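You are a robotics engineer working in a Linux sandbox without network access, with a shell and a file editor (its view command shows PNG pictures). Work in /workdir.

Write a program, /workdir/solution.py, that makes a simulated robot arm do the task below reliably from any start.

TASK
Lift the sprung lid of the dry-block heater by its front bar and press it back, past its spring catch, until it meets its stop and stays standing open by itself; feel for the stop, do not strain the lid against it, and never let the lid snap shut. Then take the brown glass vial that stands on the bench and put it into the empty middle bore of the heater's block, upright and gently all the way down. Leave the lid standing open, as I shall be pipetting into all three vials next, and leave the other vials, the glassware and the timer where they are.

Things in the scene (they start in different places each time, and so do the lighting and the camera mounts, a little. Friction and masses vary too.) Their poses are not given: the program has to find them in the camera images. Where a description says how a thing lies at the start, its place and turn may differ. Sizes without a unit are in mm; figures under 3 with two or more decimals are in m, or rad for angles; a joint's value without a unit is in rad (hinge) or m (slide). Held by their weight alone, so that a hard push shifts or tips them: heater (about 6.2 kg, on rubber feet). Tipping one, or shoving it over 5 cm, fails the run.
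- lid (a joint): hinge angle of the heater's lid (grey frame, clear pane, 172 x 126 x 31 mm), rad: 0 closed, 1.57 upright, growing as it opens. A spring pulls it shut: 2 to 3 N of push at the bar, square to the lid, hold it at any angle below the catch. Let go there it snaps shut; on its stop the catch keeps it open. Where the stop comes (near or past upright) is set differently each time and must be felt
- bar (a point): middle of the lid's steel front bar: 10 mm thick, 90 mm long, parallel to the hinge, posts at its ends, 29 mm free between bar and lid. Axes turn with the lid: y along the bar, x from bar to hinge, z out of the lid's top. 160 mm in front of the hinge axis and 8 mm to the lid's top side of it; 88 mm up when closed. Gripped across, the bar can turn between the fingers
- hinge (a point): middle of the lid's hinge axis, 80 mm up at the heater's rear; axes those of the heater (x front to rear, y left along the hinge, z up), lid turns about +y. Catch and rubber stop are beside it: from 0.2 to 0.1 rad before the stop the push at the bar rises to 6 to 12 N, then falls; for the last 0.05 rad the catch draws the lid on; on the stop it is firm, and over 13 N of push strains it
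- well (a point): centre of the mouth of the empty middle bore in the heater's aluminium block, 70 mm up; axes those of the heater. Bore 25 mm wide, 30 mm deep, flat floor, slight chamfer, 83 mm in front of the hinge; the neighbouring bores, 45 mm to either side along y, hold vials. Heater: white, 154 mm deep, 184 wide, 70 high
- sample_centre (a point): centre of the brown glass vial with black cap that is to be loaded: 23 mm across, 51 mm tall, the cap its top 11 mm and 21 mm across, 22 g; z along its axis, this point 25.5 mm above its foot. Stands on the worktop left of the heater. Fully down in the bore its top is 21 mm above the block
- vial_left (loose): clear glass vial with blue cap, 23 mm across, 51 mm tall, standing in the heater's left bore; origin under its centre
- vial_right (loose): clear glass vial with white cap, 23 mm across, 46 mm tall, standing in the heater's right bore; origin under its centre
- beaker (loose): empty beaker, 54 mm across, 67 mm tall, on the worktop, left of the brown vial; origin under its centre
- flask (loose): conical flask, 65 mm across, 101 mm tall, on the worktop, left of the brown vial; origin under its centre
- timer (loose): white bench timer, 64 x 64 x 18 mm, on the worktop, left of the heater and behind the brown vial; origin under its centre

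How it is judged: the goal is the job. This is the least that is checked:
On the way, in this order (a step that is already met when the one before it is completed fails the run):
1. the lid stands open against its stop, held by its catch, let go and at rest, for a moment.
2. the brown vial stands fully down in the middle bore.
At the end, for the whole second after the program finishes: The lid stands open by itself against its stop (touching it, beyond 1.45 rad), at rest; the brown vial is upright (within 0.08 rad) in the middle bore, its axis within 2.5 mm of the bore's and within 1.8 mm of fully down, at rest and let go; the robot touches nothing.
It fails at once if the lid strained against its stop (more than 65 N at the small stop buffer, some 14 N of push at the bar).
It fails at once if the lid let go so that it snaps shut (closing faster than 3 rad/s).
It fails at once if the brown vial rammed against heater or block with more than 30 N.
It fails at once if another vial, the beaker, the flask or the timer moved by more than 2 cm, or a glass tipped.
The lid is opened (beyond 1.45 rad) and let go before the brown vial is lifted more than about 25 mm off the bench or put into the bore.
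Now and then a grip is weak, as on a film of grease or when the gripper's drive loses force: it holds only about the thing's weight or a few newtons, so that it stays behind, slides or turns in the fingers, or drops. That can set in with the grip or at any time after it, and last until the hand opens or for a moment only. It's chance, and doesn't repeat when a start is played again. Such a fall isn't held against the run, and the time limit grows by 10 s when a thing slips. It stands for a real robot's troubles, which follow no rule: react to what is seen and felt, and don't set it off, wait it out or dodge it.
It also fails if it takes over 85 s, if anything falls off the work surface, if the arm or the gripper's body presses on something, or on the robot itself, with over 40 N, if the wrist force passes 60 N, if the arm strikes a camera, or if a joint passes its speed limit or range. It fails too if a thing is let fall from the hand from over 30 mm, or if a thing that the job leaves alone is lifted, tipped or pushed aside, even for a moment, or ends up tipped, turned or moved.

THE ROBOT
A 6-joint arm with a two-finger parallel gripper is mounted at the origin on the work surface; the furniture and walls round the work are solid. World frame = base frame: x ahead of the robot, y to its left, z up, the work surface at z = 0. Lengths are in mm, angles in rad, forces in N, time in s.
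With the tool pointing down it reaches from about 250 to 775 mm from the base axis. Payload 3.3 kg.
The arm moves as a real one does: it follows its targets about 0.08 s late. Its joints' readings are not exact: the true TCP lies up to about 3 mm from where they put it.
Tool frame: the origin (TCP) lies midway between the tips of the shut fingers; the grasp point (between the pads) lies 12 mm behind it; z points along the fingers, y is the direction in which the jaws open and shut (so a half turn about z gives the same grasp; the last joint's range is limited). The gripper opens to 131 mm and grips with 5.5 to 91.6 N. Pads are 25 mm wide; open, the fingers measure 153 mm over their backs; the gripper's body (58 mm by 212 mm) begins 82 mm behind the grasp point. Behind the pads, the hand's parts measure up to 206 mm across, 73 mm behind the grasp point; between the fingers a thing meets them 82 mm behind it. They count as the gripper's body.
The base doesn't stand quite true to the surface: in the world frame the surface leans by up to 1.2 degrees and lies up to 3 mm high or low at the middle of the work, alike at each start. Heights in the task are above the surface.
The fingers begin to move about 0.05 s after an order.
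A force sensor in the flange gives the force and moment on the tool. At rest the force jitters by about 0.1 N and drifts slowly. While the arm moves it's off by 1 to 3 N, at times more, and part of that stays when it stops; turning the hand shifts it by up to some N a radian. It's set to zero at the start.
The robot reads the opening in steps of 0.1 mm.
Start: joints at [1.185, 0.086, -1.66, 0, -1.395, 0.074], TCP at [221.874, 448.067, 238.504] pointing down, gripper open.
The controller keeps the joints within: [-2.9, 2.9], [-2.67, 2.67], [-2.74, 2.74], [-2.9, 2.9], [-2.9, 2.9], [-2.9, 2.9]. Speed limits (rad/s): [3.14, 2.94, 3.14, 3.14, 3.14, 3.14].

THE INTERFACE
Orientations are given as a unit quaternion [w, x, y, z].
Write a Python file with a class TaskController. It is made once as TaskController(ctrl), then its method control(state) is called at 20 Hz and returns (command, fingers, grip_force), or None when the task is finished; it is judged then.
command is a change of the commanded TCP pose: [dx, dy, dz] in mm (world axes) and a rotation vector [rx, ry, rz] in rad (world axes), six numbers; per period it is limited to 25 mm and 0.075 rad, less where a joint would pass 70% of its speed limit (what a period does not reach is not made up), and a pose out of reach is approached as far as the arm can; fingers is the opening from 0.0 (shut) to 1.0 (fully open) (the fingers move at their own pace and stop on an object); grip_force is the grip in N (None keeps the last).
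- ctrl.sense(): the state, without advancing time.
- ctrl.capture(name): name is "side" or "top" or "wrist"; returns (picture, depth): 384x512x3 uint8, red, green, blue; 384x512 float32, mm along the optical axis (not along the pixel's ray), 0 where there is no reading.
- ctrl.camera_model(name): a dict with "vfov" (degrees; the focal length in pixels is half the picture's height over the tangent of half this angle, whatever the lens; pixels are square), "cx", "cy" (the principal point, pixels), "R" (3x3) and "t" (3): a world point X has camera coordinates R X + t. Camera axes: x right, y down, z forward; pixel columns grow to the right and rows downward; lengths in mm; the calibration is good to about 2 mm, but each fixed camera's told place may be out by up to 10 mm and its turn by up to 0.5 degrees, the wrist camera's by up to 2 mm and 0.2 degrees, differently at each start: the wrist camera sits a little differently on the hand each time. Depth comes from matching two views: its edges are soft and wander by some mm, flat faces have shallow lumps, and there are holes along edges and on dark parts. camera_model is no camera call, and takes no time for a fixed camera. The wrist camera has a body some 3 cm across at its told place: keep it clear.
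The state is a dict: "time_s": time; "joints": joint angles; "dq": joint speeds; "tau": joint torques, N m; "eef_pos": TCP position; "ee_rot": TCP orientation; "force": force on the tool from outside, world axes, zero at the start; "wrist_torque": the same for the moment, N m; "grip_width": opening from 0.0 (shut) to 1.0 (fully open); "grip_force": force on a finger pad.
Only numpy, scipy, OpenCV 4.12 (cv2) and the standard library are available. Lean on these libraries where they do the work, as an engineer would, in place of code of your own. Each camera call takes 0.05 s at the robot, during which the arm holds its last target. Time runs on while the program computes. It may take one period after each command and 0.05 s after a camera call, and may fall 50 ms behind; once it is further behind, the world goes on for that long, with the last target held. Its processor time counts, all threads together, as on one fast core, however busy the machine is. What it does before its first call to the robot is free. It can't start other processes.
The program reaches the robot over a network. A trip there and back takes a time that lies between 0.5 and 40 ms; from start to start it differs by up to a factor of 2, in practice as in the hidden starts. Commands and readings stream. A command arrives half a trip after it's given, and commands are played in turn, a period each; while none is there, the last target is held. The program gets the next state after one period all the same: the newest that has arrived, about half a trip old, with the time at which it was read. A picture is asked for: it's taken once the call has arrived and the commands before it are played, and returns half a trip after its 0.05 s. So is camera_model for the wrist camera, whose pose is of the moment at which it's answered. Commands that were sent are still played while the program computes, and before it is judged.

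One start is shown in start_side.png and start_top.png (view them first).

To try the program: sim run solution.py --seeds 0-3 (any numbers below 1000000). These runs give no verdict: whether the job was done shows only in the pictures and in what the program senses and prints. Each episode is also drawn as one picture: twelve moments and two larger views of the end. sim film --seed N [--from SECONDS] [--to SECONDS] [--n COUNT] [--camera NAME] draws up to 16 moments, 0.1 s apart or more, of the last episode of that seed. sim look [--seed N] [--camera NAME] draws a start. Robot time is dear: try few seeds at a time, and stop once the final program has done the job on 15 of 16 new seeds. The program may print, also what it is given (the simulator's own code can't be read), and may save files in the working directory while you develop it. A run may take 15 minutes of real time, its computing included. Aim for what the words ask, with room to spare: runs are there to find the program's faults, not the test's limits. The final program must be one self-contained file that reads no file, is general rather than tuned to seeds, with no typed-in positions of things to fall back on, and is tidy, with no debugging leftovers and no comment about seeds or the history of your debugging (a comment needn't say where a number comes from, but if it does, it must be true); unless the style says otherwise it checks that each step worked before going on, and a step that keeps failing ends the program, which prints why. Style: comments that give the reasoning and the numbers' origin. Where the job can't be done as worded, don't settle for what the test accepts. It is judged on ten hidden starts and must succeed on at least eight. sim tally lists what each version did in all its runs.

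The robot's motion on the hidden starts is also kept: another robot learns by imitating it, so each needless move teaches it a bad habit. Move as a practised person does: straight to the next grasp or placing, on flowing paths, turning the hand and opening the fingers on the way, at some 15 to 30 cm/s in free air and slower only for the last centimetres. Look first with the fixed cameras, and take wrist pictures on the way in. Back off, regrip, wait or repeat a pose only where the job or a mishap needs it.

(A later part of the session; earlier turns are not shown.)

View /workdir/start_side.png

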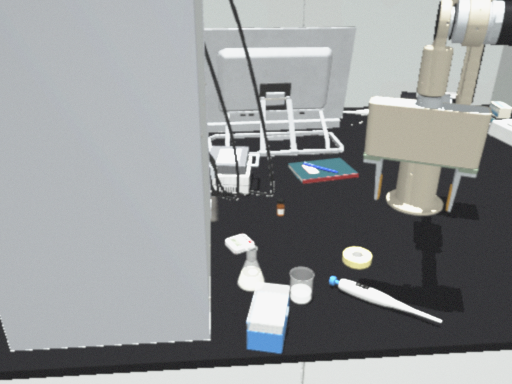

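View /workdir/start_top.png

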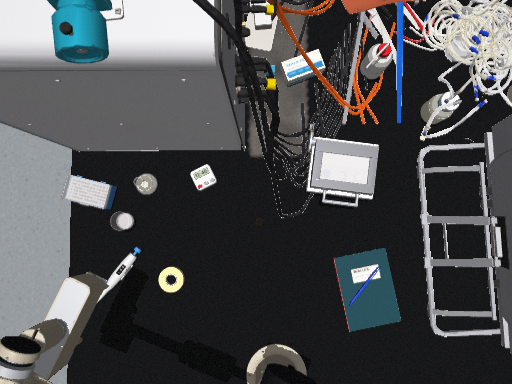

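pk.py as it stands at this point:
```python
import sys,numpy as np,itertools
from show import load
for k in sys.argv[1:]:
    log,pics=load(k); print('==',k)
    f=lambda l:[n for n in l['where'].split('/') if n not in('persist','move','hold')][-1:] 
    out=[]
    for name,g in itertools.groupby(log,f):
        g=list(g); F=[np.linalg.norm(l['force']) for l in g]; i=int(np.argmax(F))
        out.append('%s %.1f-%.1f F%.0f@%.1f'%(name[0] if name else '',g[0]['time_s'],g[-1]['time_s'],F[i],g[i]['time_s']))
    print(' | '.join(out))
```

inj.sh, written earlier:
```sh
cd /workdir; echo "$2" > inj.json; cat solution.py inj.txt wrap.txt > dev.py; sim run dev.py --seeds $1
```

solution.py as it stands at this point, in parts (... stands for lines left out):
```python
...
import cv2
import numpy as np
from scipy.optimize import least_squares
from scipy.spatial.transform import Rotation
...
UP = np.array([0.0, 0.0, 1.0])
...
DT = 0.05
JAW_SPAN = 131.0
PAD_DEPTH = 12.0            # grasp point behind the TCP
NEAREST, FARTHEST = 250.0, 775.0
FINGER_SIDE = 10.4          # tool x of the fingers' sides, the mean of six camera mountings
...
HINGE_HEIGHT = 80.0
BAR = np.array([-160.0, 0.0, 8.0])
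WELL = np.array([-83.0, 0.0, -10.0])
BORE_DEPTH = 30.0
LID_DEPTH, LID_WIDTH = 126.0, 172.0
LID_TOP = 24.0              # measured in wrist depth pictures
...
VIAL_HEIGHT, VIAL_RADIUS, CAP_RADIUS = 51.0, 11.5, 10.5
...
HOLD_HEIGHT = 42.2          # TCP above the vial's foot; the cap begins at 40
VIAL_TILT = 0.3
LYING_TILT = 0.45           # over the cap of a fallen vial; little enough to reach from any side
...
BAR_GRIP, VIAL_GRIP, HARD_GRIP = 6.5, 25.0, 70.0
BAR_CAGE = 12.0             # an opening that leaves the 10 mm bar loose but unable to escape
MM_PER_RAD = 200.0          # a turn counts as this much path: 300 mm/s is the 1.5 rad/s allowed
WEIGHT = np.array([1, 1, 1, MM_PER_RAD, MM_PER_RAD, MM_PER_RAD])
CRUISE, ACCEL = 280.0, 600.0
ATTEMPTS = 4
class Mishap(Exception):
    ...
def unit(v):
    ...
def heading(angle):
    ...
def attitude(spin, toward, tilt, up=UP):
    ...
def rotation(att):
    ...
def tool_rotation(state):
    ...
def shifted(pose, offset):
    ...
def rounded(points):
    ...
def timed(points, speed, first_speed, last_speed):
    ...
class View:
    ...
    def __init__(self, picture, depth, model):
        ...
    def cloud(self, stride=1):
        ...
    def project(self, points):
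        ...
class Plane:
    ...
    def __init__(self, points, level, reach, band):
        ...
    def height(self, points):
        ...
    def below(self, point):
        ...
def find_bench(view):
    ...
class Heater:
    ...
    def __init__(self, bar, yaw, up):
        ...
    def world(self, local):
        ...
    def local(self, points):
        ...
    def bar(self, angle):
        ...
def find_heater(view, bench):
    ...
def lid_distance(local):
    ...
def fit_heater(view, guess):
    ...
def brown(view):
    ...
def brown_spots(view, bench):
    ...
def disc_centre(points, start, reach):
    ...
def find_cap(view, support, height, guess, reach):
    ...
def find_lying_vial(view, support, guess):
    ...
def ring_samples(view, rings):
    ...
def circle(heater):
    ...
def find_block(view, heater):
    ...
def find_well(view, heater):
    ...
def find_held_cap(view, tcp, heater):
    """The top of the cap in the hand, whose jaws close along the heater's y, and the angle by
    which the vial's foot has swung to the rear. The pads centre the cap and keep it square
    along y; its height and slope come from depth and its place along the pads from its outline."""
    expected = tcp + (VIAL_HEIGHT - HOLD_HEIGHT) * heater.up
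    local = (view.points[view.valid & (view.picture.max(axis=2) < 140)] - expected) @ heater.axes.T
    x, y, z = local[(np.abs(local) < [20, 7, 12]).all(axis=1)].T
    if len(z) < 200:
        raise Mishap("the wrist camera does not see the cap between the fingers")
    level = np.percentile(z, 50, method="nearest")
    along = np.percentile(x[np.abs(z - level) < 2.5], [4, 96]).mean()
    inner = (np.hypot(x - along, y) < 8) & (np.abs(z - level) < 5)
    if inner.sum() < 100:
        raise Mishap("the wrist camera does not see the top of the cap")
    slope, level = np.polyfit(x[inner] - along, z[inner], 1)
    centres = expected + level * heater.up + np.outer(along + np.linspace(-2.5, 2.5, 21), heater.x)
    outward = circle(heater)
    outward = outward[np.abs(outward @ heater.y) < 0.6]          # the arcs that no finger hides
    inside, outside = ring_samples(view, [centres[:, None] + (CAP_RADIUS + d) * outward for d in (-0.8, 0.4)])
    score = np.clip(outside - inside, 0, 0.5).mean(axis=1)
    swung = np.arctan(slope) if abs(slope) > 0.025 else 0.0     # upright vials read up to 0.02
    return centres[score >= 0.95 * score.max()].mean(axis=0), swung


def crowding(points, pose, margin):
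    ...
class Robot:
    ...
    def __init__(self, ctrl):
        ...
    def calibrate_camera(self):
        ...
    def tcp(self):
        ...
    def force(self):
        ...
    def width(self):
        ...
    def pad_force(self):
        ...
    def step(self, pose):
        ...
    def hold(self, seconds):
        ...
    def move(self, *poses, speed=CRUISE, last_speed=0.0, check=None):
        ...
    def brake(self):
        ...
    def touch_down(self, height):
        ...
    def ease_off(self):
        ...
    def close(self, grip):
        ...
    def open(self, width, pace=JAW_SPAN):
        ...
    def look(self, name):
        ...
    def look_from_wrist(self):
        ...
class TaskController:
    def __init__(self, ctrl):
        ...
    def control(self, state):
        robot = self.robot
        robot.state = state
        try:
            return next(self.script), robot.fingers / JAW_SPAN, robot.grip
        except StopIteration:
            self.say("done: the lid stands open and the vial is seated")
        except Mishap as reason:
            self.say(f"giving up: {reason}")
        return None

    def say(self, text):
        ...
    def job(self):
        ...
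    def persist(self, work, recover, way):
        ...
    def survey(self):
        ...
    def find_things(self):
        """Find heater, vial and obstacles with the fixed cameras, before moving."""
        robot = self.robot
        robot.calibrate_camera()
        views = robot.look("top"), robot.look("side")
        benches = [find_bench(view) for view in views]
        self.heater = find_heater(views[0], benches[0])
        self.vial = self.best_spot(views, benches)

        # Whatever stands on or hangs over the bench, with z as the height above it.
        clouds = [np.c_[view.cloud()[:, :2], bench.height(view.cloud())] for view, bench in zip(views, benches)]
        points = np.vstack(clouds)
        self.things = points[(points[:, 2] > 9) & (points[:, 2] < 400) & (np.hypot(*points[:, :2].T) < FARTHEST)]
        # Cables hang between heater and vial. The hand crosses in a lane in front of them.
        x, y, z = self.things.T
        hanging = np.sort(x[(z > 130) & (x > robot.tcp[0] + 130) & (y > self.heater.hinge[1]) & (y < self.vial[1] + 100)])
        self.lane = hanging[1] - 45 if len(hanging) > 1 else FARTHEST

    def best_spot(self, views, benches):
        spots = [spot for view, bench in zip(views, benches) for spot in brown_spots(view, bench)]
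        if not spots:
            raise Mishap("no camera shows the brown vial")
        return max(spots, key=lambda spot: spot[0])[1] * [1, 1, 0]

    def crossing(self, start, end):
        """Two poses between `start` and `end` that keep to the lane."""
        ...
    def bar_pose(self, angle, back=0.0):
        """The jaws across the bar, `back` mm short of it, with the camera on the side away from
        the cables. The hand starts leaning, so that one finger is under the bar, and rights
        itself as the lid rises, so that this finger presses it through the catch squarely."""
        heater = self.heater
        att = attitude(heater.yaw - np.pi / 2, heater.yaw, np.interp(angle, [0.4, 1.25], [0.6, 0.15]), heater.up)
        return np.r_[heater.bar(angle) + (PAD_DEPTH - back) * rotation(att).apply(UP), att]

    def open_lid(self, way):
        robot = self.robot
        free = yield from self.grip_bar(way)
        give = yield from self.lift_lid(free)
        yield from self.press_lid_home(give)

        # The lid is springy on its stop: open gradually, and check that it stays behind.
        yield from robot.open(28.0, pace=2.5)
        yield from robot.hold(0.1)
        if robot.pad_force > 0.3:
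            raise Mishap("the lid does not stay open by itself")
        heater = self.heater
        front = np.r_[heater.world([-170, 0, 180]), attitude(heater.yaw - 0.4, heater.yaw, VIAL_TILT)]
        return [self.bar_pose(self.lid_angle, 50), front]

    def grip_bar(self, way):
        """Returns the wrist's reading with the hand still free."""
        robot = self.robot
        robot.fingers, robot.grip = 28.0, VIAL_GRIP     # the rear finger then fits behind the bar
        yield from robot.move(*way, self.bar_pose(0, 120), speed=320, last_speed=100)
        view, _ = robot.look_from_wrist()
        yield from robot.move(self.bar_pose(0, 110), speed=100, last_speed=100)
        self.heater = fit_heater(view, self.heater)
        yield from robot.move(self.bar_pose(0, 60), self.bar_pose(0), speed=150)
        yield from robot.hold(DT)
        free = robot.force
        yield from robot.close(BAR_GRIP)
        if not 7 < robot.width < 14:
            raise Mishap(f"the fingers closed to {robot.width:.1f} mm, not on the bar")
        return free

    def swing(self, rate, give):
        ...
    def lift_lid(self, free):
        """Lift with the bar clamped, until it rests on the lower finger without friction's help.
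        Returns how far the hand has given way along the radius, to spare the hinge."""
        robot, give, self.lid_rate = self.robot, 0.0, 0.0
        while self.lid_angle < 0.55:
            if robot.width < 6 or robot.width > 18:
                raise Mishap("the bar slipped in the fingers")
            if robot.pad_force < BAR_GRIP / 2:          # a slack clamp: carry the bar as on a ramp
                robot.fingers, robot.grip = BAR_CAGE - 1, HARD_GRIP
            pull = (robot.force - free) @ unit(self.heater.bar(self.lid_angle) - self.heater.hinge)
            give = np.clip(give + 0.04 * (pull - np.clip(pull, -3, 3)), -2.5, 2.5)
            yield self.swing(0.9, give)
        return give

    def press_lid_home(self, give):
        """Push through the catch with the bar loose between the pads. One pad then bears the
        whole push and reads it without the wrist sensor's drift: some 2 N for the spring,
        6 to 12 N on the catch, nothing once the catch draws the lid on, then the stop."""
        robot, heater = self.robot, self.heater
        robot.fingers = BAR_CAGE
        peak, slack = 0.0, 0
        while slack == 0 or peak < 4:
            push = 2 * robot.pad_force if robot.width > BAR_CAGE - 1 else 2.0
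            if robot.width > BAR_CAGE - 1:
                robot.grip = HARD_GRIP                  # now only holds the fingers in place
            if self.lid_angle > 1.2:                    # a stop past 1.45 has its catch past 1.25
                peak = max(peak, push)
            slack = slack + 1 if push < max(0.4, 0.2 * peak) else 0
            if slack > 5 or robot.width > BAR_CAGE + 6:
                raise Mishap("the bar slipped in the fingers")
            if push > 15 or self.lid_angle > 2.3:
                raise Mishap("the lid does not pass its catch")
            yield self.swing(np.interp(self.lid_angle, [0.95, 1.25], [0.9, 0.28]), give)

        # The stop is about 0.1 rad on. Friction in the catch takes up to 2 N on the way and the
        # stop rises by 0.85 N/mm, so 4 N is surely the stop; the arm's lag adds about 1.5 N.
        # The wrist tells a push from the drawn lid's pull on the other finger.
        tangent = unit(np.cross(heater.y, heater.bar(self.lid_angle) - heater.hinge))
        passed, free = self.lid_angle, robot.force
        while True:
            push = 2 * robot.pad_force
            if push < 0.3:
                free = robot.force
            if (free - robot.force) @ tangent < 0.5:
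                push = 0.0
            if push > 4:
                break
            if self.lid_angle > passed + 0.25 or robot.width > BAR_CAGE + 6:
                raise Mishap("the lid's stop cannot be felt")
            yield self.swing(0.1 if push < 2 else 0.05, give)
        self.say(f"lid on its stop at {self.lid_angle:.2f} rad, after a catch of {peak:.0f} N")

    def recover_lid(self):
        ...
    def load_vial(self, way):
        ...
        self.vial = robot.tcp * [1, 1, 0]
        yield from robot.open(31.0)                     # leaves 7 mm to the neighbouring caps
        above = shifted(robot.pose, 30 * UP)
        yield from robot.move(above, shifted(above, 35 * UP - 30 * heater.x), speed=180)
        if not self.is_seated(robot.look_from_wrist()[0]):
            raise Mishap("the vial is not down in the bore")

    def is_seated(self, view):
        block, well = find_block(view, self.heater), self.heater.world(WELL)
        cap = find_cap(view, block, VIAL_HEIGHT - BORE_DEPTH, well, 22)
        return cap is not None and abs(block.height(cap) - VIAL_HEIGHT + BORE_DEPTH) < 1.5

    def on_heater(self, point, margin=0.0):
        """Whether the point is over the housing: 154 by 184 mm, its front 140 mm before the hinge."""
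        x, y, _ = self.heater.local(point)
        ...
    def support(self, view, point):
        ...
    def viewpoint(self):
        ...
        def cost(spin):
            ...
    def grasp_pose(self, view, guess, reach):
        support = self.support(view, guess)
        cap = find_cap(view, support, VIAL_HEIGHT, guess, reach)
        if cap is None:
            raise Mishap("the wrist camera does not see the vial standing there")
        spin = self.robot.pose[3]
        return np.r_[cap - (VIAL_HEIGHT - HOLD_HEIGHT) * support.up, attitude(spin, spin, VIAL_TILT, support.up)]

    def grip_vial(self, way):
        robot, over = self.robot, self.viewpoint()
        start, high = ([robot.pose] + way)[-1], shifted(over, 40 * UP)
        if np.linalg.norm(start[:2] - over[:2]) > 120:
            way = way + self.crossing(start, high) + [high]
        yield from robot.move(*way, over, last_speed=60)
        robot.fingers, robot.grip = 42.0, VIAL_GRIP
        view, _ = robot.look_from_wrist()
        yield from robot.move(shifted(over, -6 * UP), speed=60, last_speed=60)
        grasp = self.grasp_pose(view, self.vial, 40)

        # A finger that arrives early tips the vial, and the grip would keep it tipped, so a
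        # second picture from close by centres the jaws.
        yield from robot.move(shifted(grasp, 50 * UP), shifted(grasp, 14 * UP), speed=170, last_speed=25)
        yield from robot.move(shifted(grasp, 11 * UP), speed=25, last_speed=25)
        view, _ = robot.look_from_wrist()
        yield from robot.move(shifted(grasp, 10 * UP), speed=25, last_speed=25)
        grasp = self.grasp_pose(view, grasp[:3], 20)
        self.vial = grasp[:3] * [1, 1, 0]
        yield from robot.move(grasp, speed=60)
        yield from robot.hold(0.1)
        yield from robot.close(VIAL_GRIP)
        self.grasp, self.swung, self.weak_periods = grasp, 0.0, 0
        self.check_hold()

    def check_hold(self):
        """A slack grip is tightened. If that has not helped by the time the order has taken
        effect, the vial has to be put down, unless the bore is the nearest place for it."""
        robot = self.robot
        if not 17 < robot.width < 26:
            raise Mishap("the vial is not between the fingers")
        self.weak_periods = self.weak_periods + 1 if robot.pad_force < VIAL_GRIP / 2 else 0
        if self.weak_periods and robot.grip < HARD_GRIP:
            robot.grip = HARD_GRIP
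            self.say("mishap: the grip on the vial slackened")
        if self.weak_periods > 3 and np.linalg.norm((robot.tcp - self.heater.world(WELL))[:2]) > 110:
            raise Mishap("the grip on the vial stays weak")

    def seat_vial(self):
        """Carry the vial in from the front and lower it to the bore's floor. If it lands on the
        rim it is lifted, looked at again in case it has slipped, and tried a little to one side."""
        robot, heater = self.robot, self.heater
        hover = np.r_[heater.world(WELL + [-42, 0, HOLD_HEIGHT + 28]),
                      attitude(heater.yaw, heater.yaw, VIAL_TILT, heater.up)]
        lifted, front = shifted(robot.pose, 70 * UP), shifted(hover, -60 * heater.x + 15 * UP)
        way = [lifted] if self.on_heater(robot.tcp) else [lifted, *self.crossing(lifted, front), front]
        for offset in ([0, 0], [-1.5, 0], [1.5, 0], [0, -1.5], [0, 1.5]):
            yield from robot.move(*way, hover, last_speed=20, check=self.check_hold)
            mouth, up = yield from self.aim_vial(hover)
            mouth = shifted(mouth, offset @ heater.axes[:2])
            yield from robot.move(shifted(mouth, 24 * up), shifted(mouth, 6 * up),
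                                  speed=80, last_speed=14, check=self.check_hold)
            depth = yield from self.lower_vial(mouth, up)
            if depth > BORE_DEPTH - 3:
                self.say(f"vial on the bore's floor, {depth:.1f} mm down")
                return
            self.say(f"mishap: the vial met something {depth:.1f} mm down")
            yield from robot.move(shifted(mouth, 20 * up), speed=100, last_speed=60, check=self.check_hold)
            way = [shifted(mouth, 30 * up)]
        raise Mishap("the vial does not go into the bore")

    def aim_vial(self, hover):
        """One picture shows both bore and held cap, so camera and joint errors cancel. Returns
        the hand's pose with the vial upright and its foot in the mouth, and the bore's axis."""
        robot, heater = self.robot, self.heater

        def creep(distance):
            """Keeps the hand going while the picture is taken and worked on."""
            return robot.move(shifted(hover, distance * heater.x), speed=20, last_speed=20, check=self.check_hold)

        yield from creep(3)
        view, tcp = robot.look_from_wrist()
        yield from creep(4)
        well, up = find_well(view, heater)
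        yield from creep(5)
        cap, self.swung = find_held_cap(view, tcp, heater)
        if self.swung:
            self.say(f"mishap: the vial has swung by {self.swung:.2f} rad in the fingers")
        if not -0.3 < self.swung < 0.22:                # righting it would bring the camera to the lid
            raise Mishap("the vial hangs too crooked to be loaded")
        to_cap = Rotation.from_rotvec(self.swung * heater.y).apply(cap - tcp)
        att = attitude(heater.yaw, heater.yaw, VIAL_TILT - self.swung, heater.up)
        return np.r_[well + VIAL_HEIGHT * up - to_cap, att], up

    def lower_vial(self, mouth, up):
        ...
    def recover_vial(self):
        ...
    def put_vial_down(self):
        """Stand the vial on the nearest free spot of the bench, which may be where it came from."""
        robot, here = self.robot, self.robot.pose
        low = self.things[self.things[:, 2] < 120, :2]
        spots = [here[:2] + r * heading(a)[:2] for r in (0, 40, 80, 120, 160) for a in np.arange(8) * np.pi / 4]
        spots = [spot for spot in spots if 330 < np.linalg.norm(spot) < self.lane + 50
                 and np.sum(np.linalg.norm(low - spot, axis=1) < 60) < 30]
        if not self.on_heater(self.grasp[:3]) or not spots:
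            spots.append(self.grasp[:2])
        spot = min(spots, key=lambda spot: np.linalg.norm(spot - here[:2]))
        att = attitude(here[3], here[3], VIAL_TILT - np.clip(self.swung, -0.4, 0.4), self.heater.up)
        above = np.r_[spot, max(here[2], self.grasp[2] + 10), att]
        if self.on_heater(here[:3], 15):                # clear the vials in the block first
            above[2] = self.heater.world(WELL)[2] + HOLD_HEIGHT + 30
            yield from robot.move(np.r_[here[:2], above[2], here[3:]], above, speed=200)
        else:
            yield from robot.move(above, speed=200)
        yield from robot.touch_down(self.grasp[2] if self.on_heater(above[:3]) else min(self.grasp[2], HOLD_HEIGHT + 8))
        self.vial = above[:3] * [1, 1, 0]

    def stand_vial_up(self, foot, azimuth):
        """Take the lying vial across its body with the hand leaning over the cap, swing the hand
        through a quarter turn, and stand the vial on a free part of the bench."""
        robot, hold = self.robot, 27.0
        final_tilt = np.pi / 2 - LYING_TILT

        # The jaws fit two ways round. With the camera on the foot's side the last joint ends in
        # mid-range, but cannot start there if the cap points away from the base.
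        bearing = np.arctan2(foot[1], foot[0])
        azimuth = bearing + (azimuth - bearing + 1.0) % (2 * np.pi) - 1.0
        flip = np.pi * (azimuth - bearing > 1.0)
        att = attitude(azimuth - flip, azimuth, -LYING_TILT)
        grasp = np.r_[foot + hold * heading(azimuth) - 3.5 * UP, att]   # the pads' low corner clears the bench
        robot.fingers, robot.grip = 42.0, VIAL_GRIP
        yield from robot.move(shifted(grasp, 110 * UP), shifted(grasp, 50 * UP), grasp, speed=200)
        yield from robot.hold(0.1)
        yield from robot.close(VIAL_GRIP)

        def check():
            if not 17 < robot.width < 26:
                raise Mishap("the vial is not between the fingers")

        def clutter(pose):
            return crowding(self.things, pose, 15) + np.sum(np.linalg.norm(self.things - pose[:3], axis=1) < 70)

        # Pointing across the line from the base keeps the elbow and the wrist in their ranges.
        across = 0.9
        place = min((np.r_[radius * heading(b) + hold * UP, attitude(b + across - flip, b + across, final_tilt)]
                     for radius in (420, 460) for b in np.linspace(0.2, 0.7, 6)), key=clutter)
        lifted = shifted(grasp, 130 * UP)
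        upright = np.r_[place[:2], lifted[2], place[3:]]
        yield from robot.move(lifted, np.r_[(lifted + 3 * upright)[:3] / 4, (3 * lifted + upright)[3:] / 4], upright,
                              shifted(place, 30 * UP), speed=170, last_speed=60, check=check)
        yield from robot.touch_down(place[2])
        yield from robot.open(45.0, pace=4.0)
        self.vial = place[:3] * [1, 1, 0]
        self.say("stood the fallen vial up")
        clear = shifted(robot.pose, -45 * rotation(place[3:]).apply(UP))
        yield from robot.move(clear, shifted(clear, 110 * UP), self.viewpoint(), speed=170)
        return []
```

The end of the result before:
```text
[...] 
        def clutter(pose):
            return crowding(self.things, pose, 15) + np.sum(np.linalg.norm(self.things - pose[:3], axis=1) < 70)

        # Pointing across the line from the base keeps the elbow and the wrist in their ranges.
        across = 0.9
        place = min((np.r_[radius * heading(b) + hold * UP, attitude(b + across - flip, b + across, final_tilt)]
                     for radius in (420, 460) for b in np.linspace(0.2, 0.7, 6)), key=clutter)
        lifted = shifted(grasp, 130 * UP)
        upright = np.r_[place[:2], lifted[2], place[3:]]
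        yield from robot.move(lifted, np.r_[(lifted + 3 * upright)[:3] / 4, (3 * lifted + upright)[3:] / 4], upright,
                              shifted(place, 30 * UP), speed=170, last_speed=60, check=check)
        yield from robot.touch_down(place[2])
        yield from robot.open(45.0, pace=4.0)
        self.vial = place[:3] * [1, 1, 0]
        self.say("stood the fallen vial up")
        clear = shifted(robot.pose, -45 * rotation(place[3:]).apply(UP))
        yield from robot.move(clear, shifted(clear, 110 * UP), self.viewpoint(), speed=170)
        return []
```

```bash
cd /workdir && python3 - <<'EOF'
s=open('solution.py').read()
def rep(a,b,n=1):
    global s
    assert s.count(a)==n,(a,s.count(a))
    s=s.replace(a,b)
rep("""            if push > 4:
                break
            if self.lid_angle > passed + 0.25 or robot.width > BAR_CAGE + 6:
""","""            if push > 4 or robot.width > BAR_CAGE + 6:  # weak fingers yield to the stop instead
                break
            if self.lid_angle > passed + 0.25:
""")
rep("the arm's lag adds about 1.5 N.","the arm's lag adds up to 1.5 N.")
rep("# upright vials read up to 0.02","# depth lumps alone give up to 0.02")
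rep("""        # Cables hang between heater and vial. The hand crosses in a lane in front of them.
        x, y, z = self.things.T
        hanging = np.sort(x[(z > 130) & (x > robot.tcp[0] + 130) & (y > self.heater.hinge[1]) & (y < self.vial[1] + 100)])
""","""        # Cables hang between heater and vial. The hand crosses in a lane 45 mm in front of them
        # (its body is 29 mm to either side). They are what is taller than the heater and clear of
        # the arm itself; the very nearest point may be a stray.
        x, y, z = self.things.T
        between = (y > self.heater.hinge[1]) & (y < self.vial[1] + 100)
        hanging = np.sort(x[between & (z > 130) & (x > robot.tcp[0] + 130)])
""")
rep("""        heater = self.heater
        front = np.r_[heater.world([-170, 0, 180])""","""
        # Leave along the fingers, then forward, before the hand turns its wide side to the lid.
        heater = self.heater
        front = np.r_[heater.world([-170, 0, 180])""")
rep('''        """Returns the wrist's reading with the hand still free."""''','''        """Take hold of the bar, looking at it from 120 mm on the way in. Returns the wrist's
        reading with the hand still free."""''')
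rep("""            give = np.clip(give + 0.04 * (pull - np.clip(pull, -3, 3)), -2.5, 2.5)
""","""            # Up to 3 N is the moving sensor's error; the arm strays some 2.5 mm from the arc.
            give = np.clip(give + 0.04 * (pull - np.clip(pull, -3, 3)), -2.5, 2.5)
""")
rep("""            if push > 15 or self.lid_angle > 2.3:
""","""            if push > 15 or self.lid_angle > 2.3:       # the catch takes 12 N at the most
""")
rep("""        robot = self.robot
        if not 17 < robot.width < 26:
            raise Mishap("the vial is not between the fingers")
        self.weak_periods""","""        robot = self.robot
        self.check_vial_held()
        self.weak_periods""")
rep("""    def check_hold(self):
""","""    def check_vial_held(self):
        if not 17 < self.robot.width < 26:              # cap 21 mm, glass 23 mm, and the pads give
            raise Mishap("the vial is not between the fingers")

    def check_hold(self):
""")
rep("""        def check():
            if not 17 < robot.width < 26:
                raise Mishap("the vial is not between the fingers")

""","")
rep("last_speed=60, check=check)","last_speed=60, check=self.check_vial_held)")
rep("""        hover = np.r_[heater.world(WELL + [-42""","""        # From here the bore shows just beyond the cap, and the foot is 7 mm above the other vials.
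        hover = np.r_[heater.world(WELL + [-42""")
rep("""        if not -0.3 < self.swung < 0.22:                # righting it would bring the camera to the lid
""","""        if not -0.3 < self.swung < 0.22:                # the hand cannot lean that far beside the lid
""")
rep("""        low = self.things[self.things[:, 2] < 120, :2]
""","""        low = self.things[self.things[:, 2] < 120, :2]  # the open fingers need 60 mm clear of these
""")
rep("""        robot, hold = self.robot, 27.0
""","""        robot, hold = self.robot, 27.0                  # from the foot: about the centre of mass
""")
rep("""    def grip_vial(self, way):
""",'''    def grip_vial(self, way):
        """Sweep to the viewpoint and on down to the cap, correcting the aim twice on the way."""
''')
rep("""    def best_spot(self, views, benches):
""",'''    def best_spot(self, views, benches):
        """Where the largest vial-sized brown patch stands, whichever camera shows it best."""
''')
rep("""    def is_seated(self, view):
""",'''    def is_seated(self, view):
        """Whether a cap's top shows over the bore at the height of a vial that is fully down."""
''')
open('solution.py','w').write(s)
EOF
python3 -m pyflakes solution.py; awk 'length>122' solution.py; grep -n -i "seed\|debug\|print(" solution.py; sim run solution.py --seeds 200-205
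```

```text
566:        print(f"{self.robot.state['time_s']:5.1f} s  {text}")
seed 200: ran (22.57 s)
  peaks (forces smoothed over 0.04 s; joint_speed as a share of its limit): {'wrist_N': 15.47, 'joint_speed': 0.34}
  printed:
      9.3 s  lid on its stop at 1.81 rad, after a catch of 9 N
     20.1 s  vial on the bore's floor, 29.3 mm down
     21.2 s  done: the lid stands open and the vial is seated
seed 201: ran (22.22 s)
  peaks (forces smoothed over 0.04 s; joint_speed as a share of its limit): {'wrist_N': 15.48, 'joint_speed': 0.46}
  printed:
      9.1 s  lid on its stop at 1.70 rad, after a catch of 11 N
     19.7 s  vial on the bore's floor, 29.8 mm down
     20.9 s  done: the lid stands open and the vial is seated
seed 202: ran (22.26 s)
  peaks (forces smoothed over 0.04 s; joint_speed as a share of its limit): {'wrist_N': 15.4, 'joint_speed': 0.38}
  printed:
      8.5 s  lid on its stop at 1.56 rad, after a catch of 11 N
     19.8 s  vial on the bore's floor, 29.4 mm down
     20.9 s  done: the lid stands open and the vial is seated
seed 203: ran (22.95 s)
  peaks (forces smoothed over 0.04 s; joint_speed as a share of its limit): {'wrist_N': 13.78, 'joint_speed': 0.34}
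  printed:
      9.2 s  lid on its stop at 1.68 rad, after a catch of 10 N
     20.4 s  vial on the bore's floor, 29.9 mm down
     21.6 s  done: the lid stands open and the vial is seated
seed 204: ran (22.93 s)
  peaks (forces smoothed over 0.04 s; joint_speed as a share of its limit): {'wrist_N': 13.37, 'joint_speed': 0.33}
  printed:
      9.3 s  lid on its stop at 1.76 rad, after a catch of 9 N
     20.4 s  vial on the bore's floor, 29.6 mm down
     21.6 s  done: the lid stands open and the vial is seated
seed 205: ran (24.88 s)
  peaks (forces smoothed over 0.04 s; joint_speed as a share of its limit): {'wrist_N': 13.83, 'joint_speed': 0.32}
  printed:
     10.0 s  lid on its stop at 1.92 rad, after a catch of 9 N
     22.4 s  vial on the bore's floor, 29.8 mm down
     23.6 s  done: the lid stands open and the vial is seated
seed 200 drawn, picture: /workdir/pics/film_31_200.png
seed 201 drawn, picture: /workdir/pics/film_31_201.png
seed 202 drawn, picture: /workdir/pics/film_31_202.png
seed 203 drawn, picture: /workdir/pics/film_31_203.png
seed 204 drawn, picture: /workdir/pics/film_31_204.png
seed 205 drawn, picture: /workdir/pics/film_31_205.png
6 run
```

```bash
cd /workdir && cat > ends.py <<'EOF'
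import cv2,numpy as np,sys,glob,os
ims=[]
for s in sys.argv[1:]:
    im=cv2.imread(max(glob.glob('pics/film_*_%s.png'%s),key=os.path.getmtime))
    ims.append(np.hstack([cv2.resize(np.vstack([im[:225,:300],im[450:675,900:]]),(300,450)),im[675:]]))
ims+=[ims[0]*0]*(len(ims)%2)
cv2.imwrite('pics/z.png',cv2.resize(np.vstack([np.hstack(ims[i:i+2]) for i in range(0,len(ims),2)]),None,fx=.66,fy=.66,interpolation=cv2.INTER_AREA))
EOF
python3 ends.py 200 201 202 203 204 205
```

View /workdir/pics/z.png

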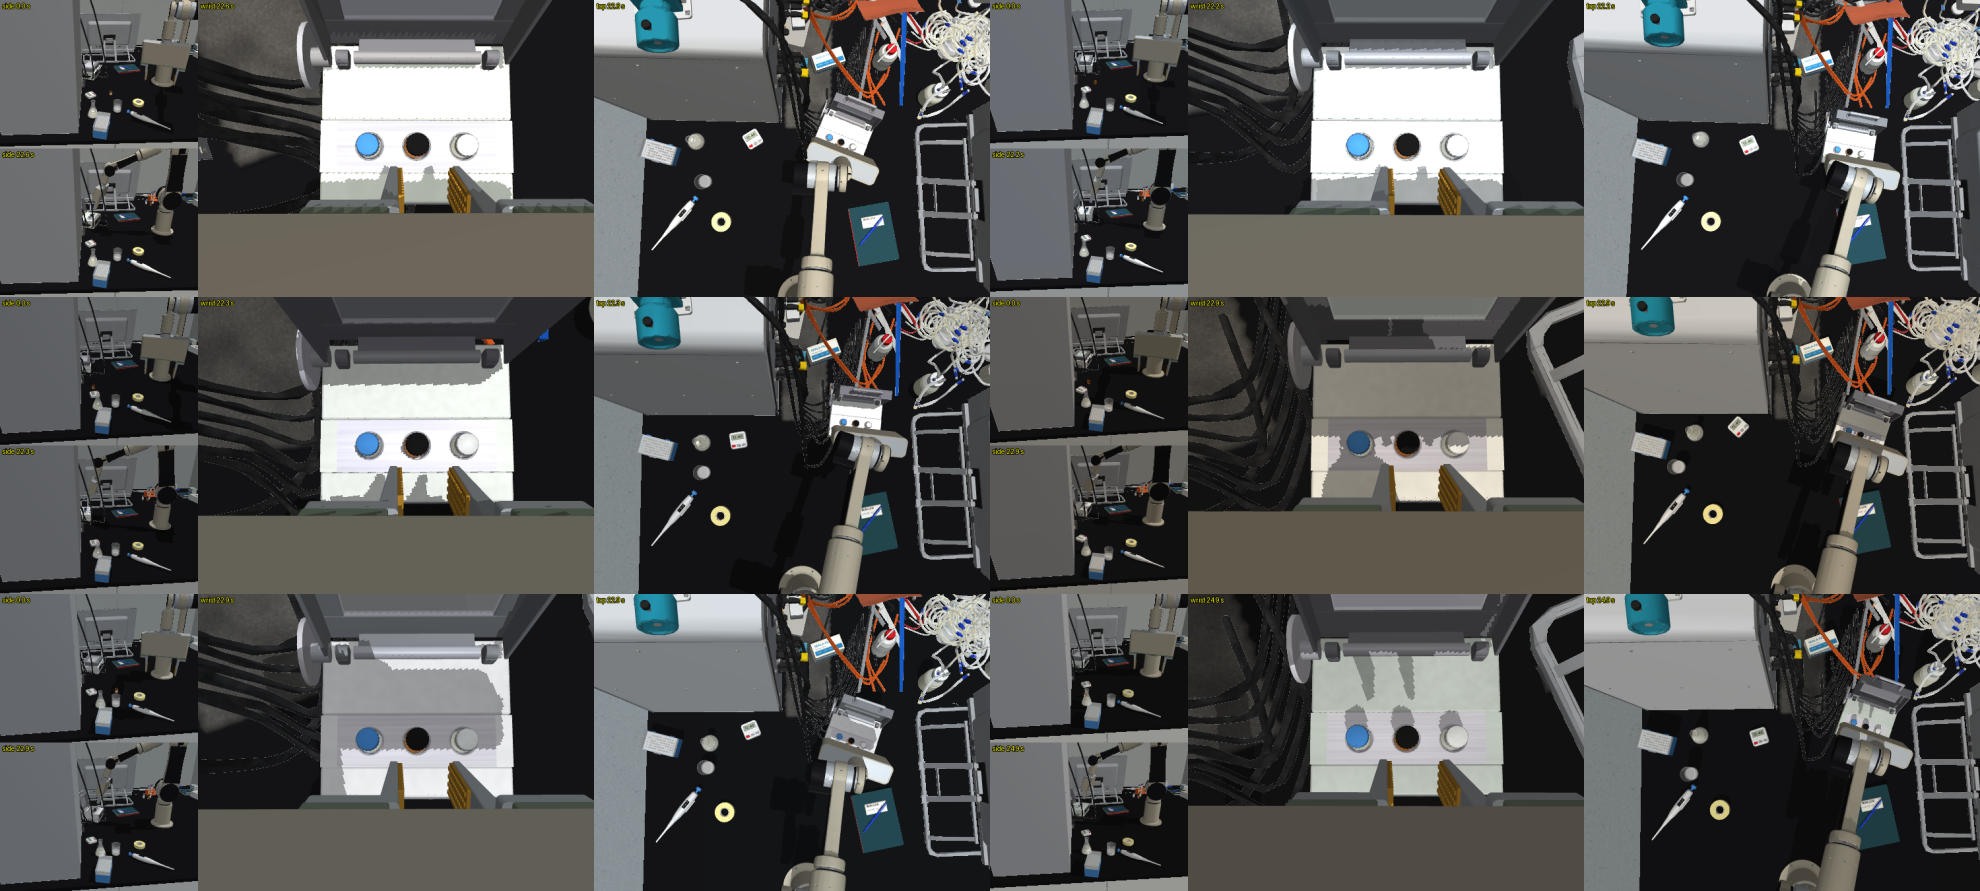

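```bash
cd /workdir && sim run solution.py --seeds 206-210; python3 ends.py 206 207 208 209 210
```

View /workdir/pics/z.png

```text
seed 206: ran (23.93 s)
  peaks (forces smoothed over 0.04 s; joint_speed as a share of its limit): {'wrist_N': 15.99, 'joint_speed': 0.34}
  printed:
      9.4 s  lid on its stop at 1.75 rad, after a catch of 9 N
     21.4 s  vial on the bore's floor, 29.3 mm down
     22.6 s  done: the lid stands open and the vial is seated
seed 207: ran (23.78 s)
  peaks (forces smoothed over 0.04 s; joint_speed as a share of its limit): {'wrist_N': 14.14, 'joint_speed': 0.33}
  printed:
      9.6 s  lid on its stop at 1.82 rad, after a catch of 10 N
     21.3 s  vial on the bore's floor, 29.9 mm down
     22.5 s  done: the lid stands open and the vial is seated
seed 208: ran (24.19 s, 0.06 s of it while the program computed)
  peaks (forces smoothed over 0.04 s; joint_speed as a share of its limit): {'wrist_N': 14.26, 'joint_speed': 0.32}
  printed:
      9.7 s  lid on its stop at 1.96 rad, after a catch of 9 N
     21.7 s  vial on the bore's floor, 29.9 mm down
     22.9 s  done: the lid stands open and the vial is seated
seed 209: ran (24.58 s, 0.06 s of it while the program computed)
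  peaks (forces smoothed over 0.04 s; joint_speed as a share of its limit): {'wrist_N': 16.89, 'joint_speed': 0.36}
  printed:
      9.9 s  lid on its stop at 1.91 rad, after a catch of 9 N
     22.1 s  vial on the bore's floor, 29.4 mm down
     23.3 s  done: the lid stands open and the vial is seated
seed 210: ran (23.68 s, 0.05 s of it while the program computed)
  peaks (forces smoothed over 0.04 s; joint_speed as a share of its limit): {'wrist_N': 16.03, 'joint_speed': 0.49}
  printed:
      9.2 s  lid on its stop at 1.64 rad, after a catch of 12 N
     21.2 s  vial on the bore's floor, 29.6 mm down
     22.4 s  done: the lid stands open and the vial is seated
seed 206 drawn, picture: /workdir/pics/film_36_206.png
seed 207 drawn, picture: /workdir/pics/film_36_207.png
seed 208 drawn, picture: /workdir/pics/film_36_208.png
seed 209 drawn, picture: /workdir/pics/film_36_209.png
seed 210 drawn, picture: /workdir/pics/film_36_210.png
5 run
```

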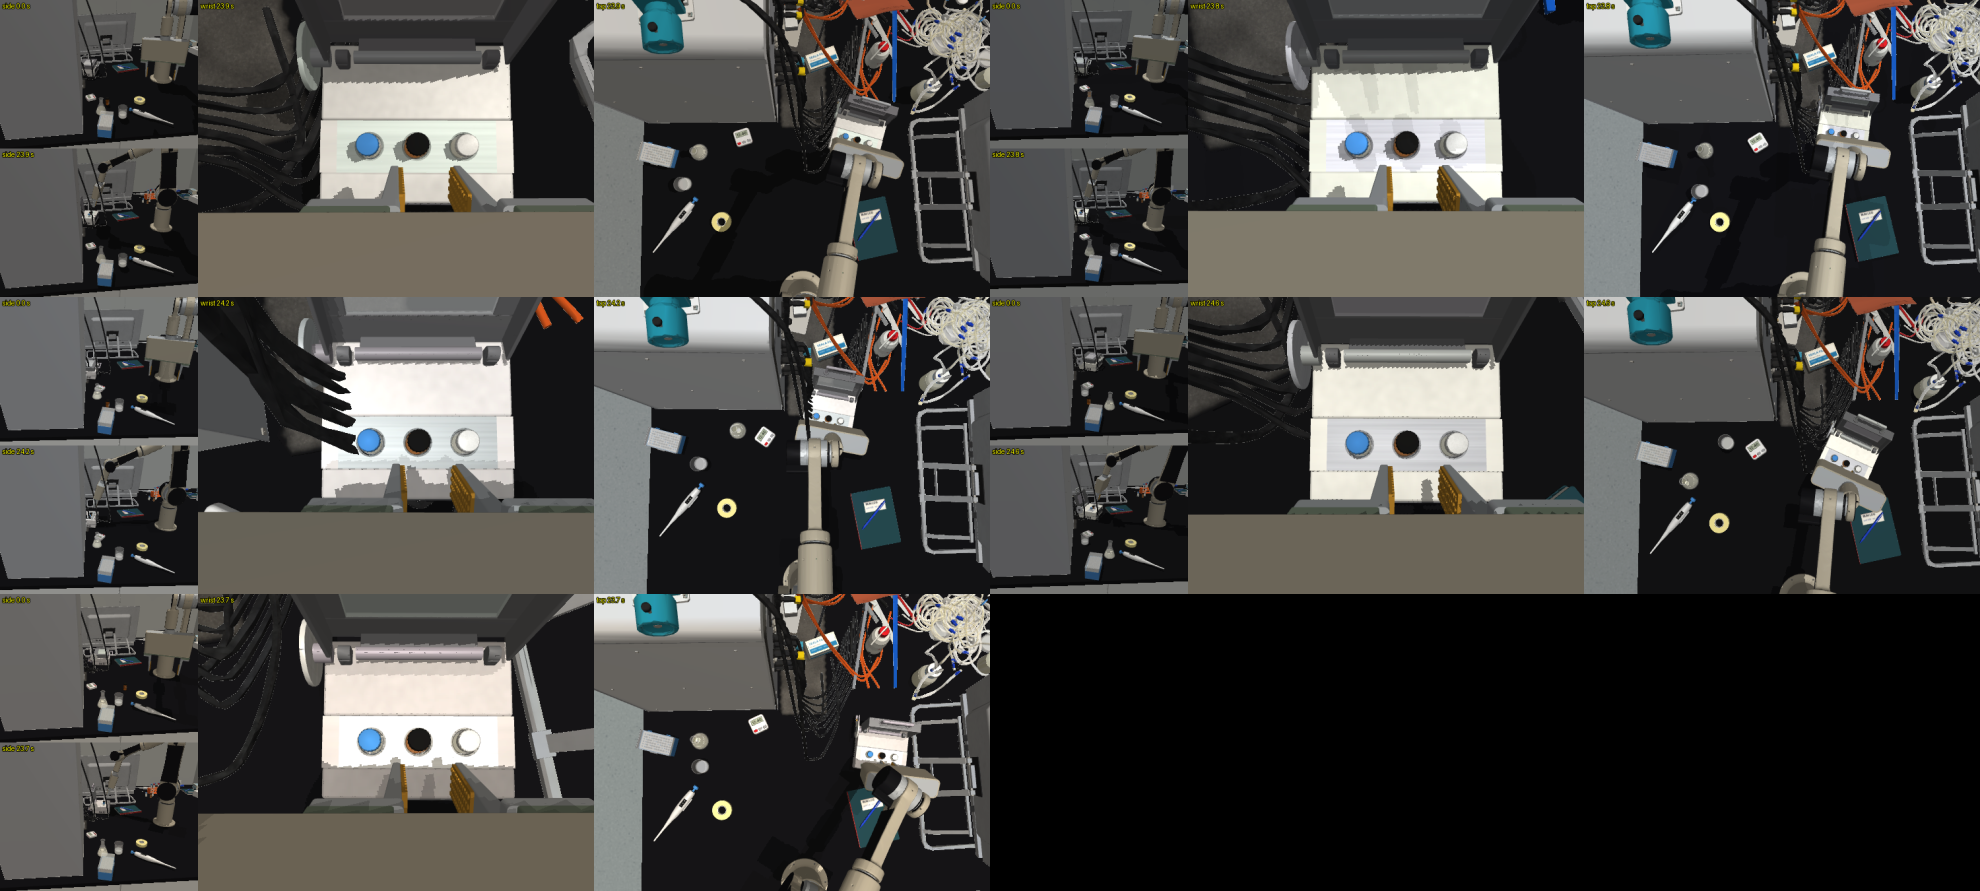

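```bash
cd /workdir && cat >> inj.txt <<'EOF'
_gp=TaskController.grasp_pose
def _gp2(s,v,g,r):
    p=_gp(s,v,g,r); d=_js.load(open('/workdir/inj.json')).get('swing',0)
    p[4:]+=d*heading(p[3]-np.pi/2)[:2]; return p
TaskController.grasp_pose=_gp2
EOF
sed -i "s/fire('l',4): return r\[0\],24\/131,r\[2\]/fire('l',3): return r[0],30\/131,r[2]/" inj.txt; sh inj.sh 109 '{"swing":-0.17,"lid":1.35}'; python3 pk.py ''
```

```text
seed 109: ran (32.47 s)
  peaks (forces smoothed over 0.04 s; joint_speed as a share of its limit): {'wrist_N': 12.48, 'joint_speed': 0.32}
  printed:
      7.6 s  mishap: the bar slipped in the fingers
     18.2 s  lid on its stop at 1.96 rad, after a catch of 9 N
     27.2 s  mishap: the vial has swung by 0.16 rad in the fingers
     30.0 s  vial on the bore's floor, 29.0 mm down
     31.1 s  done: the lid stands open and the vial is seated
    saved r35732_23521
seed 109 drawn, picture: /workdir/pics/film_37_109.png
1 run
== 
grip_bar 0.0-5.0 F4@3.2 | close 5.1-5.3 F3@5.3 | lift_lid 5.4-6.2 F12@6.2 | press_lid_home 6.2-7.6 F12@6.2 | brake 7.6-7.9 F2@7.7 | recover_lid 8.0-10.5 F10@9.6 | open 10.5-10.7 F7@10.5 | grip_bar 10.8-13.2 F4@11.5 | close 13.2-13.5 F3@13.4 | lift_lid 13.5-14.3 F10@14.2 | press_lid_home 14.4-18.2 F11@17.4 | open 18.2-18.6 F3@18.3 | open_lid 18.6-18.7 F2@18.7 | grip_vial 18.7-23.9 F5@19.2 | close 24.0-24.2 F2@24.0 | seat_vial 24.3-26.8 F5@25.8 | aim_vial 26.8-27.1 F2@26.9 | seat_vial 27.2-28.1 F2@27.5 | lower_vial 28.1-29.9 F4@29.9 | open 30.0-30.1 F5@30.0 | load_vial 30.2-31.0 F3@30.7 |  31.1-31.1 F2@31.1
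```

```bash
cd /workdir && sim run solution.py --seeds 211-215; python3 ends.py 211 212 213 214 215; sim tally
```

View /workdir/pics/z.png

```text
seed 211: ran (22.63 s, 0.06 s of it while the program computed)
  peaks (forces smoothed over 0.04 s; joint_speed as a share of its limit): {'wrist_N': 16.45, 'joint_speed': 0.34}
  printed:
      9.1 s  lid on its stop at 1.83 rad, after a catch of 9 N
     20.1 s  vial on the bore's floor, 29.8 mm down
     21.3 s  done: the lid stands open and the vial is seated
seed 212: ran (23.69 s, 0.06 s of it while the program computed)
  peaks (forces smoothed over 0.04 s; joint_speed as a share of its limit): {'wrist_N': 16.01, 'joint_speed': 0.42}
  printed:
      9.1 s  lid on its stop at 1.64 rad, after a catch of 11 N
     21.2 s  vial on the bore's floor, 29.8 mm down
     22.4 s  done: the lid stands open and the vial is seated
seed 213: ran (24.83 s, 0.06 s of it while the program computed)
  peaks (forces smoothed over 0.04 s; joint_speed as a share of its limit): {'wrist_N': 15.94, 'joint_speed': 0.36}
  printed:
     10.2 s  lid on its stop at 2.00 rad, after a catch of 9 N
     22.3 s  vial on the bore's floor, 29.6 mm down
     23.5 s  done: the lid stands open and the vial is seated
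seed 214: ran (24.38 s)
  peaks (forces smoothed over 0.04 s; joint_speed as a share of its limit): {'wrist_N': 15.17, 'joint_speed': 0.63}
  printed:
      9.9 s  lid on its stop at 1.90 rad, after a catch of 9 N
     21.9 s  vial on the bore's floor, 29.8 mm down
     23.1 s  done: the lid stands open and the vial is seated
seed 215: ran (23.21 s)
  peaks (forces smoothed over 0.04 s; joint_speed as a share of its limit): {'wrist_N': 16.01, 'joint_speed': 0.39}
  printed:
      9.2 s  lid on its stop at 1.71 rad, after a catch of 11 N
     20.8 s  vial on the bore's floor, 29.4 mm down
     21.9 s  done: the lid stands open and the vial is seated
seed 211 drawn, picture: /workdir/pics/film_42_211.png
seed 212 drawn, picture: /workdir/pics/film_42_212.png
seed 213 drawn, picture: /workdir/pics/film_42_213.png
seed 214 drawn, picture: /workdir/pics/film_42_214.png
seed 215 drawn, picture: /workdir/pics/film_42_215.png
5 run
versions 1-5: 10 runs
version 6, dev.py: 1 runs, on seeds 5; peak wrist force 50 N, highest fall 0 mm, largest shift of a thing to be left alone 5 mm
version 7, dev.py: 1 runs, on seeds 1; peak wrist force 20 N, highest fall 0 mm, largest shift of a thing to be left alone 0 mm
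version 8, dev.py: 1 runs, on seeds 1; peak wrist force 12 N, highest fall 0 mm, largest shift of a thing to be left alone 0 mm
version 9, dev.py: 1 runs, on seeds 4; peak wrist force 26 N, highest fall 50 mm, largest shift of a thing to be left alone 0 mm
version 10, dev.py: 1 runs, on seeds 4; peak wrist force 22 N, highest fall 0 mm, largest shift of a thing to be left alone 0 mm
version 11, dev.py: 3 runs, on seeds 100-102; peak wrist force 44 N, highest fall 0 mm, largest shift of a thing to be left alone 0 mm
version 12, dev.py: 1 runs, on seeds 100; peak wrist force 21 N, highest fall 0 mm, largest shift of a thing to be left alone 0 mm
version 13, dev.py: 4 runs, on seeds 103-106; peak wrist force 16 N, highest fall 0 mm, largest shift of a thing to be left alone 0 mm
version 14, dev.py: 1 runs, on seeds 107; peak wrist force 15 N, highest fall 0 mm, largest shift of a thing to be left alone 0 mm
version 15, dev.py: 1 runs, on seeds 108; peak wrist force 16 N, highest fall 62 mm, largest shift of a thing to be left alone 0 mm
version 16, solution.py as it stands: 16 runs, on seeds 200-215; peak wrist force 17 N, highest fall 0 mm, largest shift of a thing to be left alone 0 mm
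version 17, dev.py: 1 runs, on seeds 109; peak wrist force 12 N, highest fall 0 mm, largest shift of a thing to be left alone 0 mm
```

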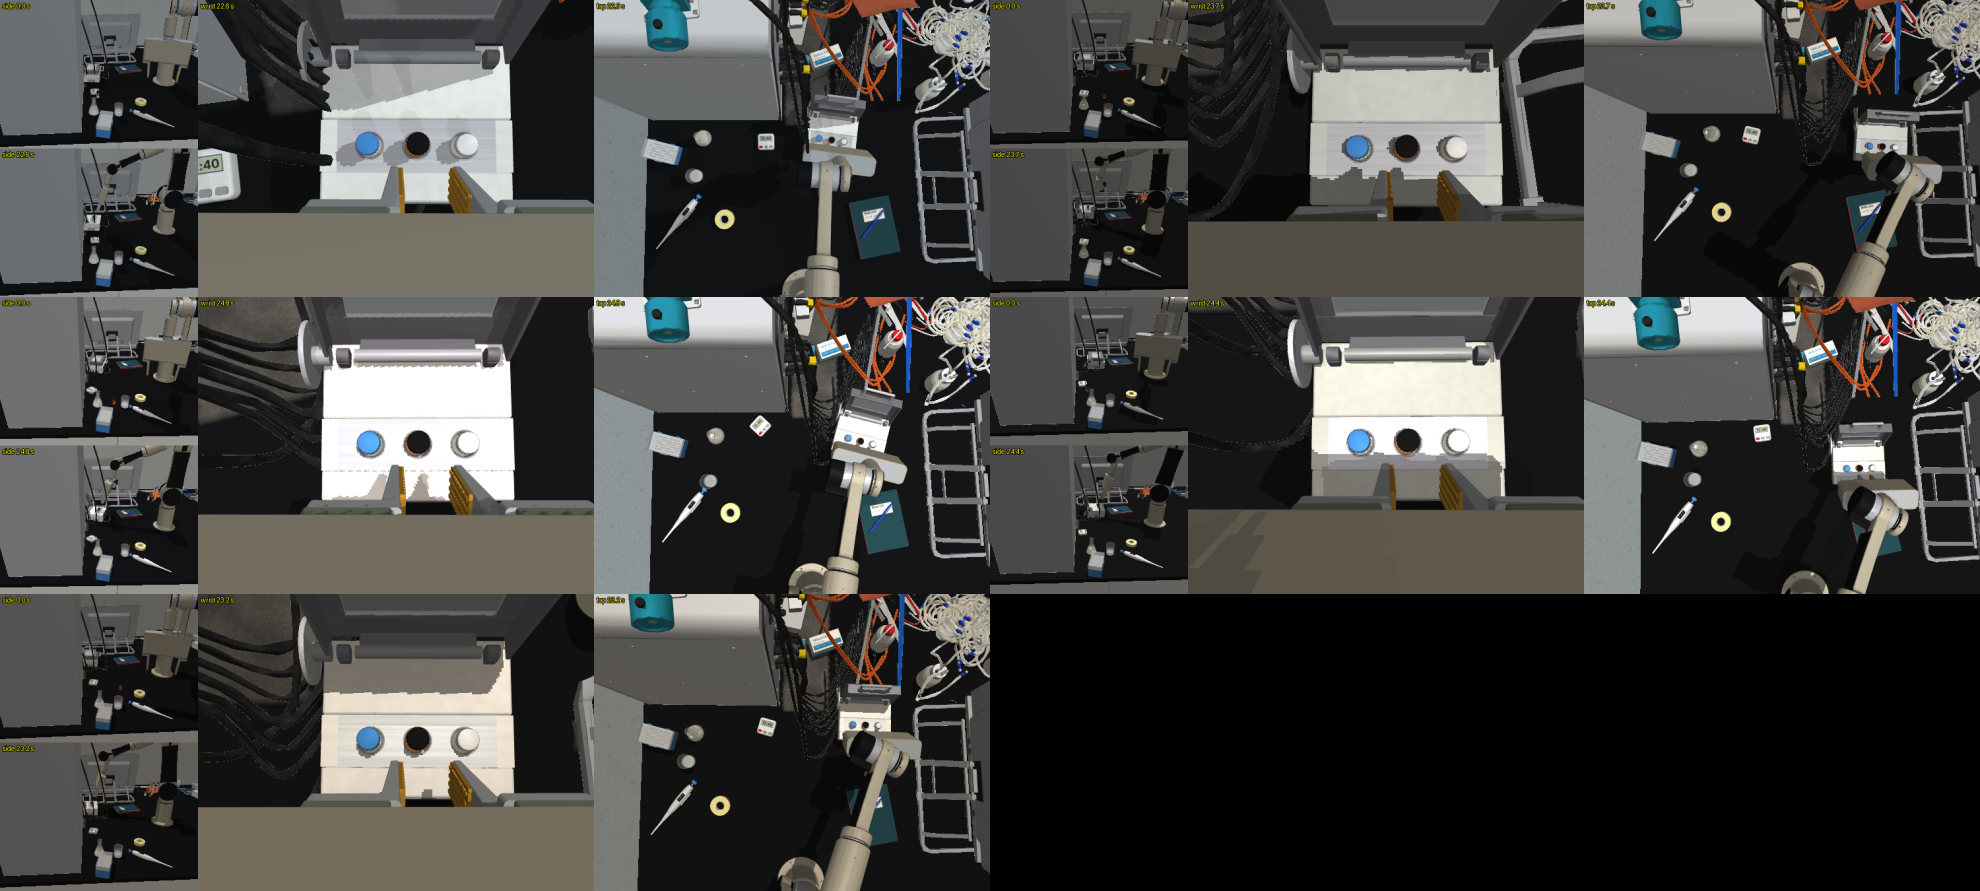

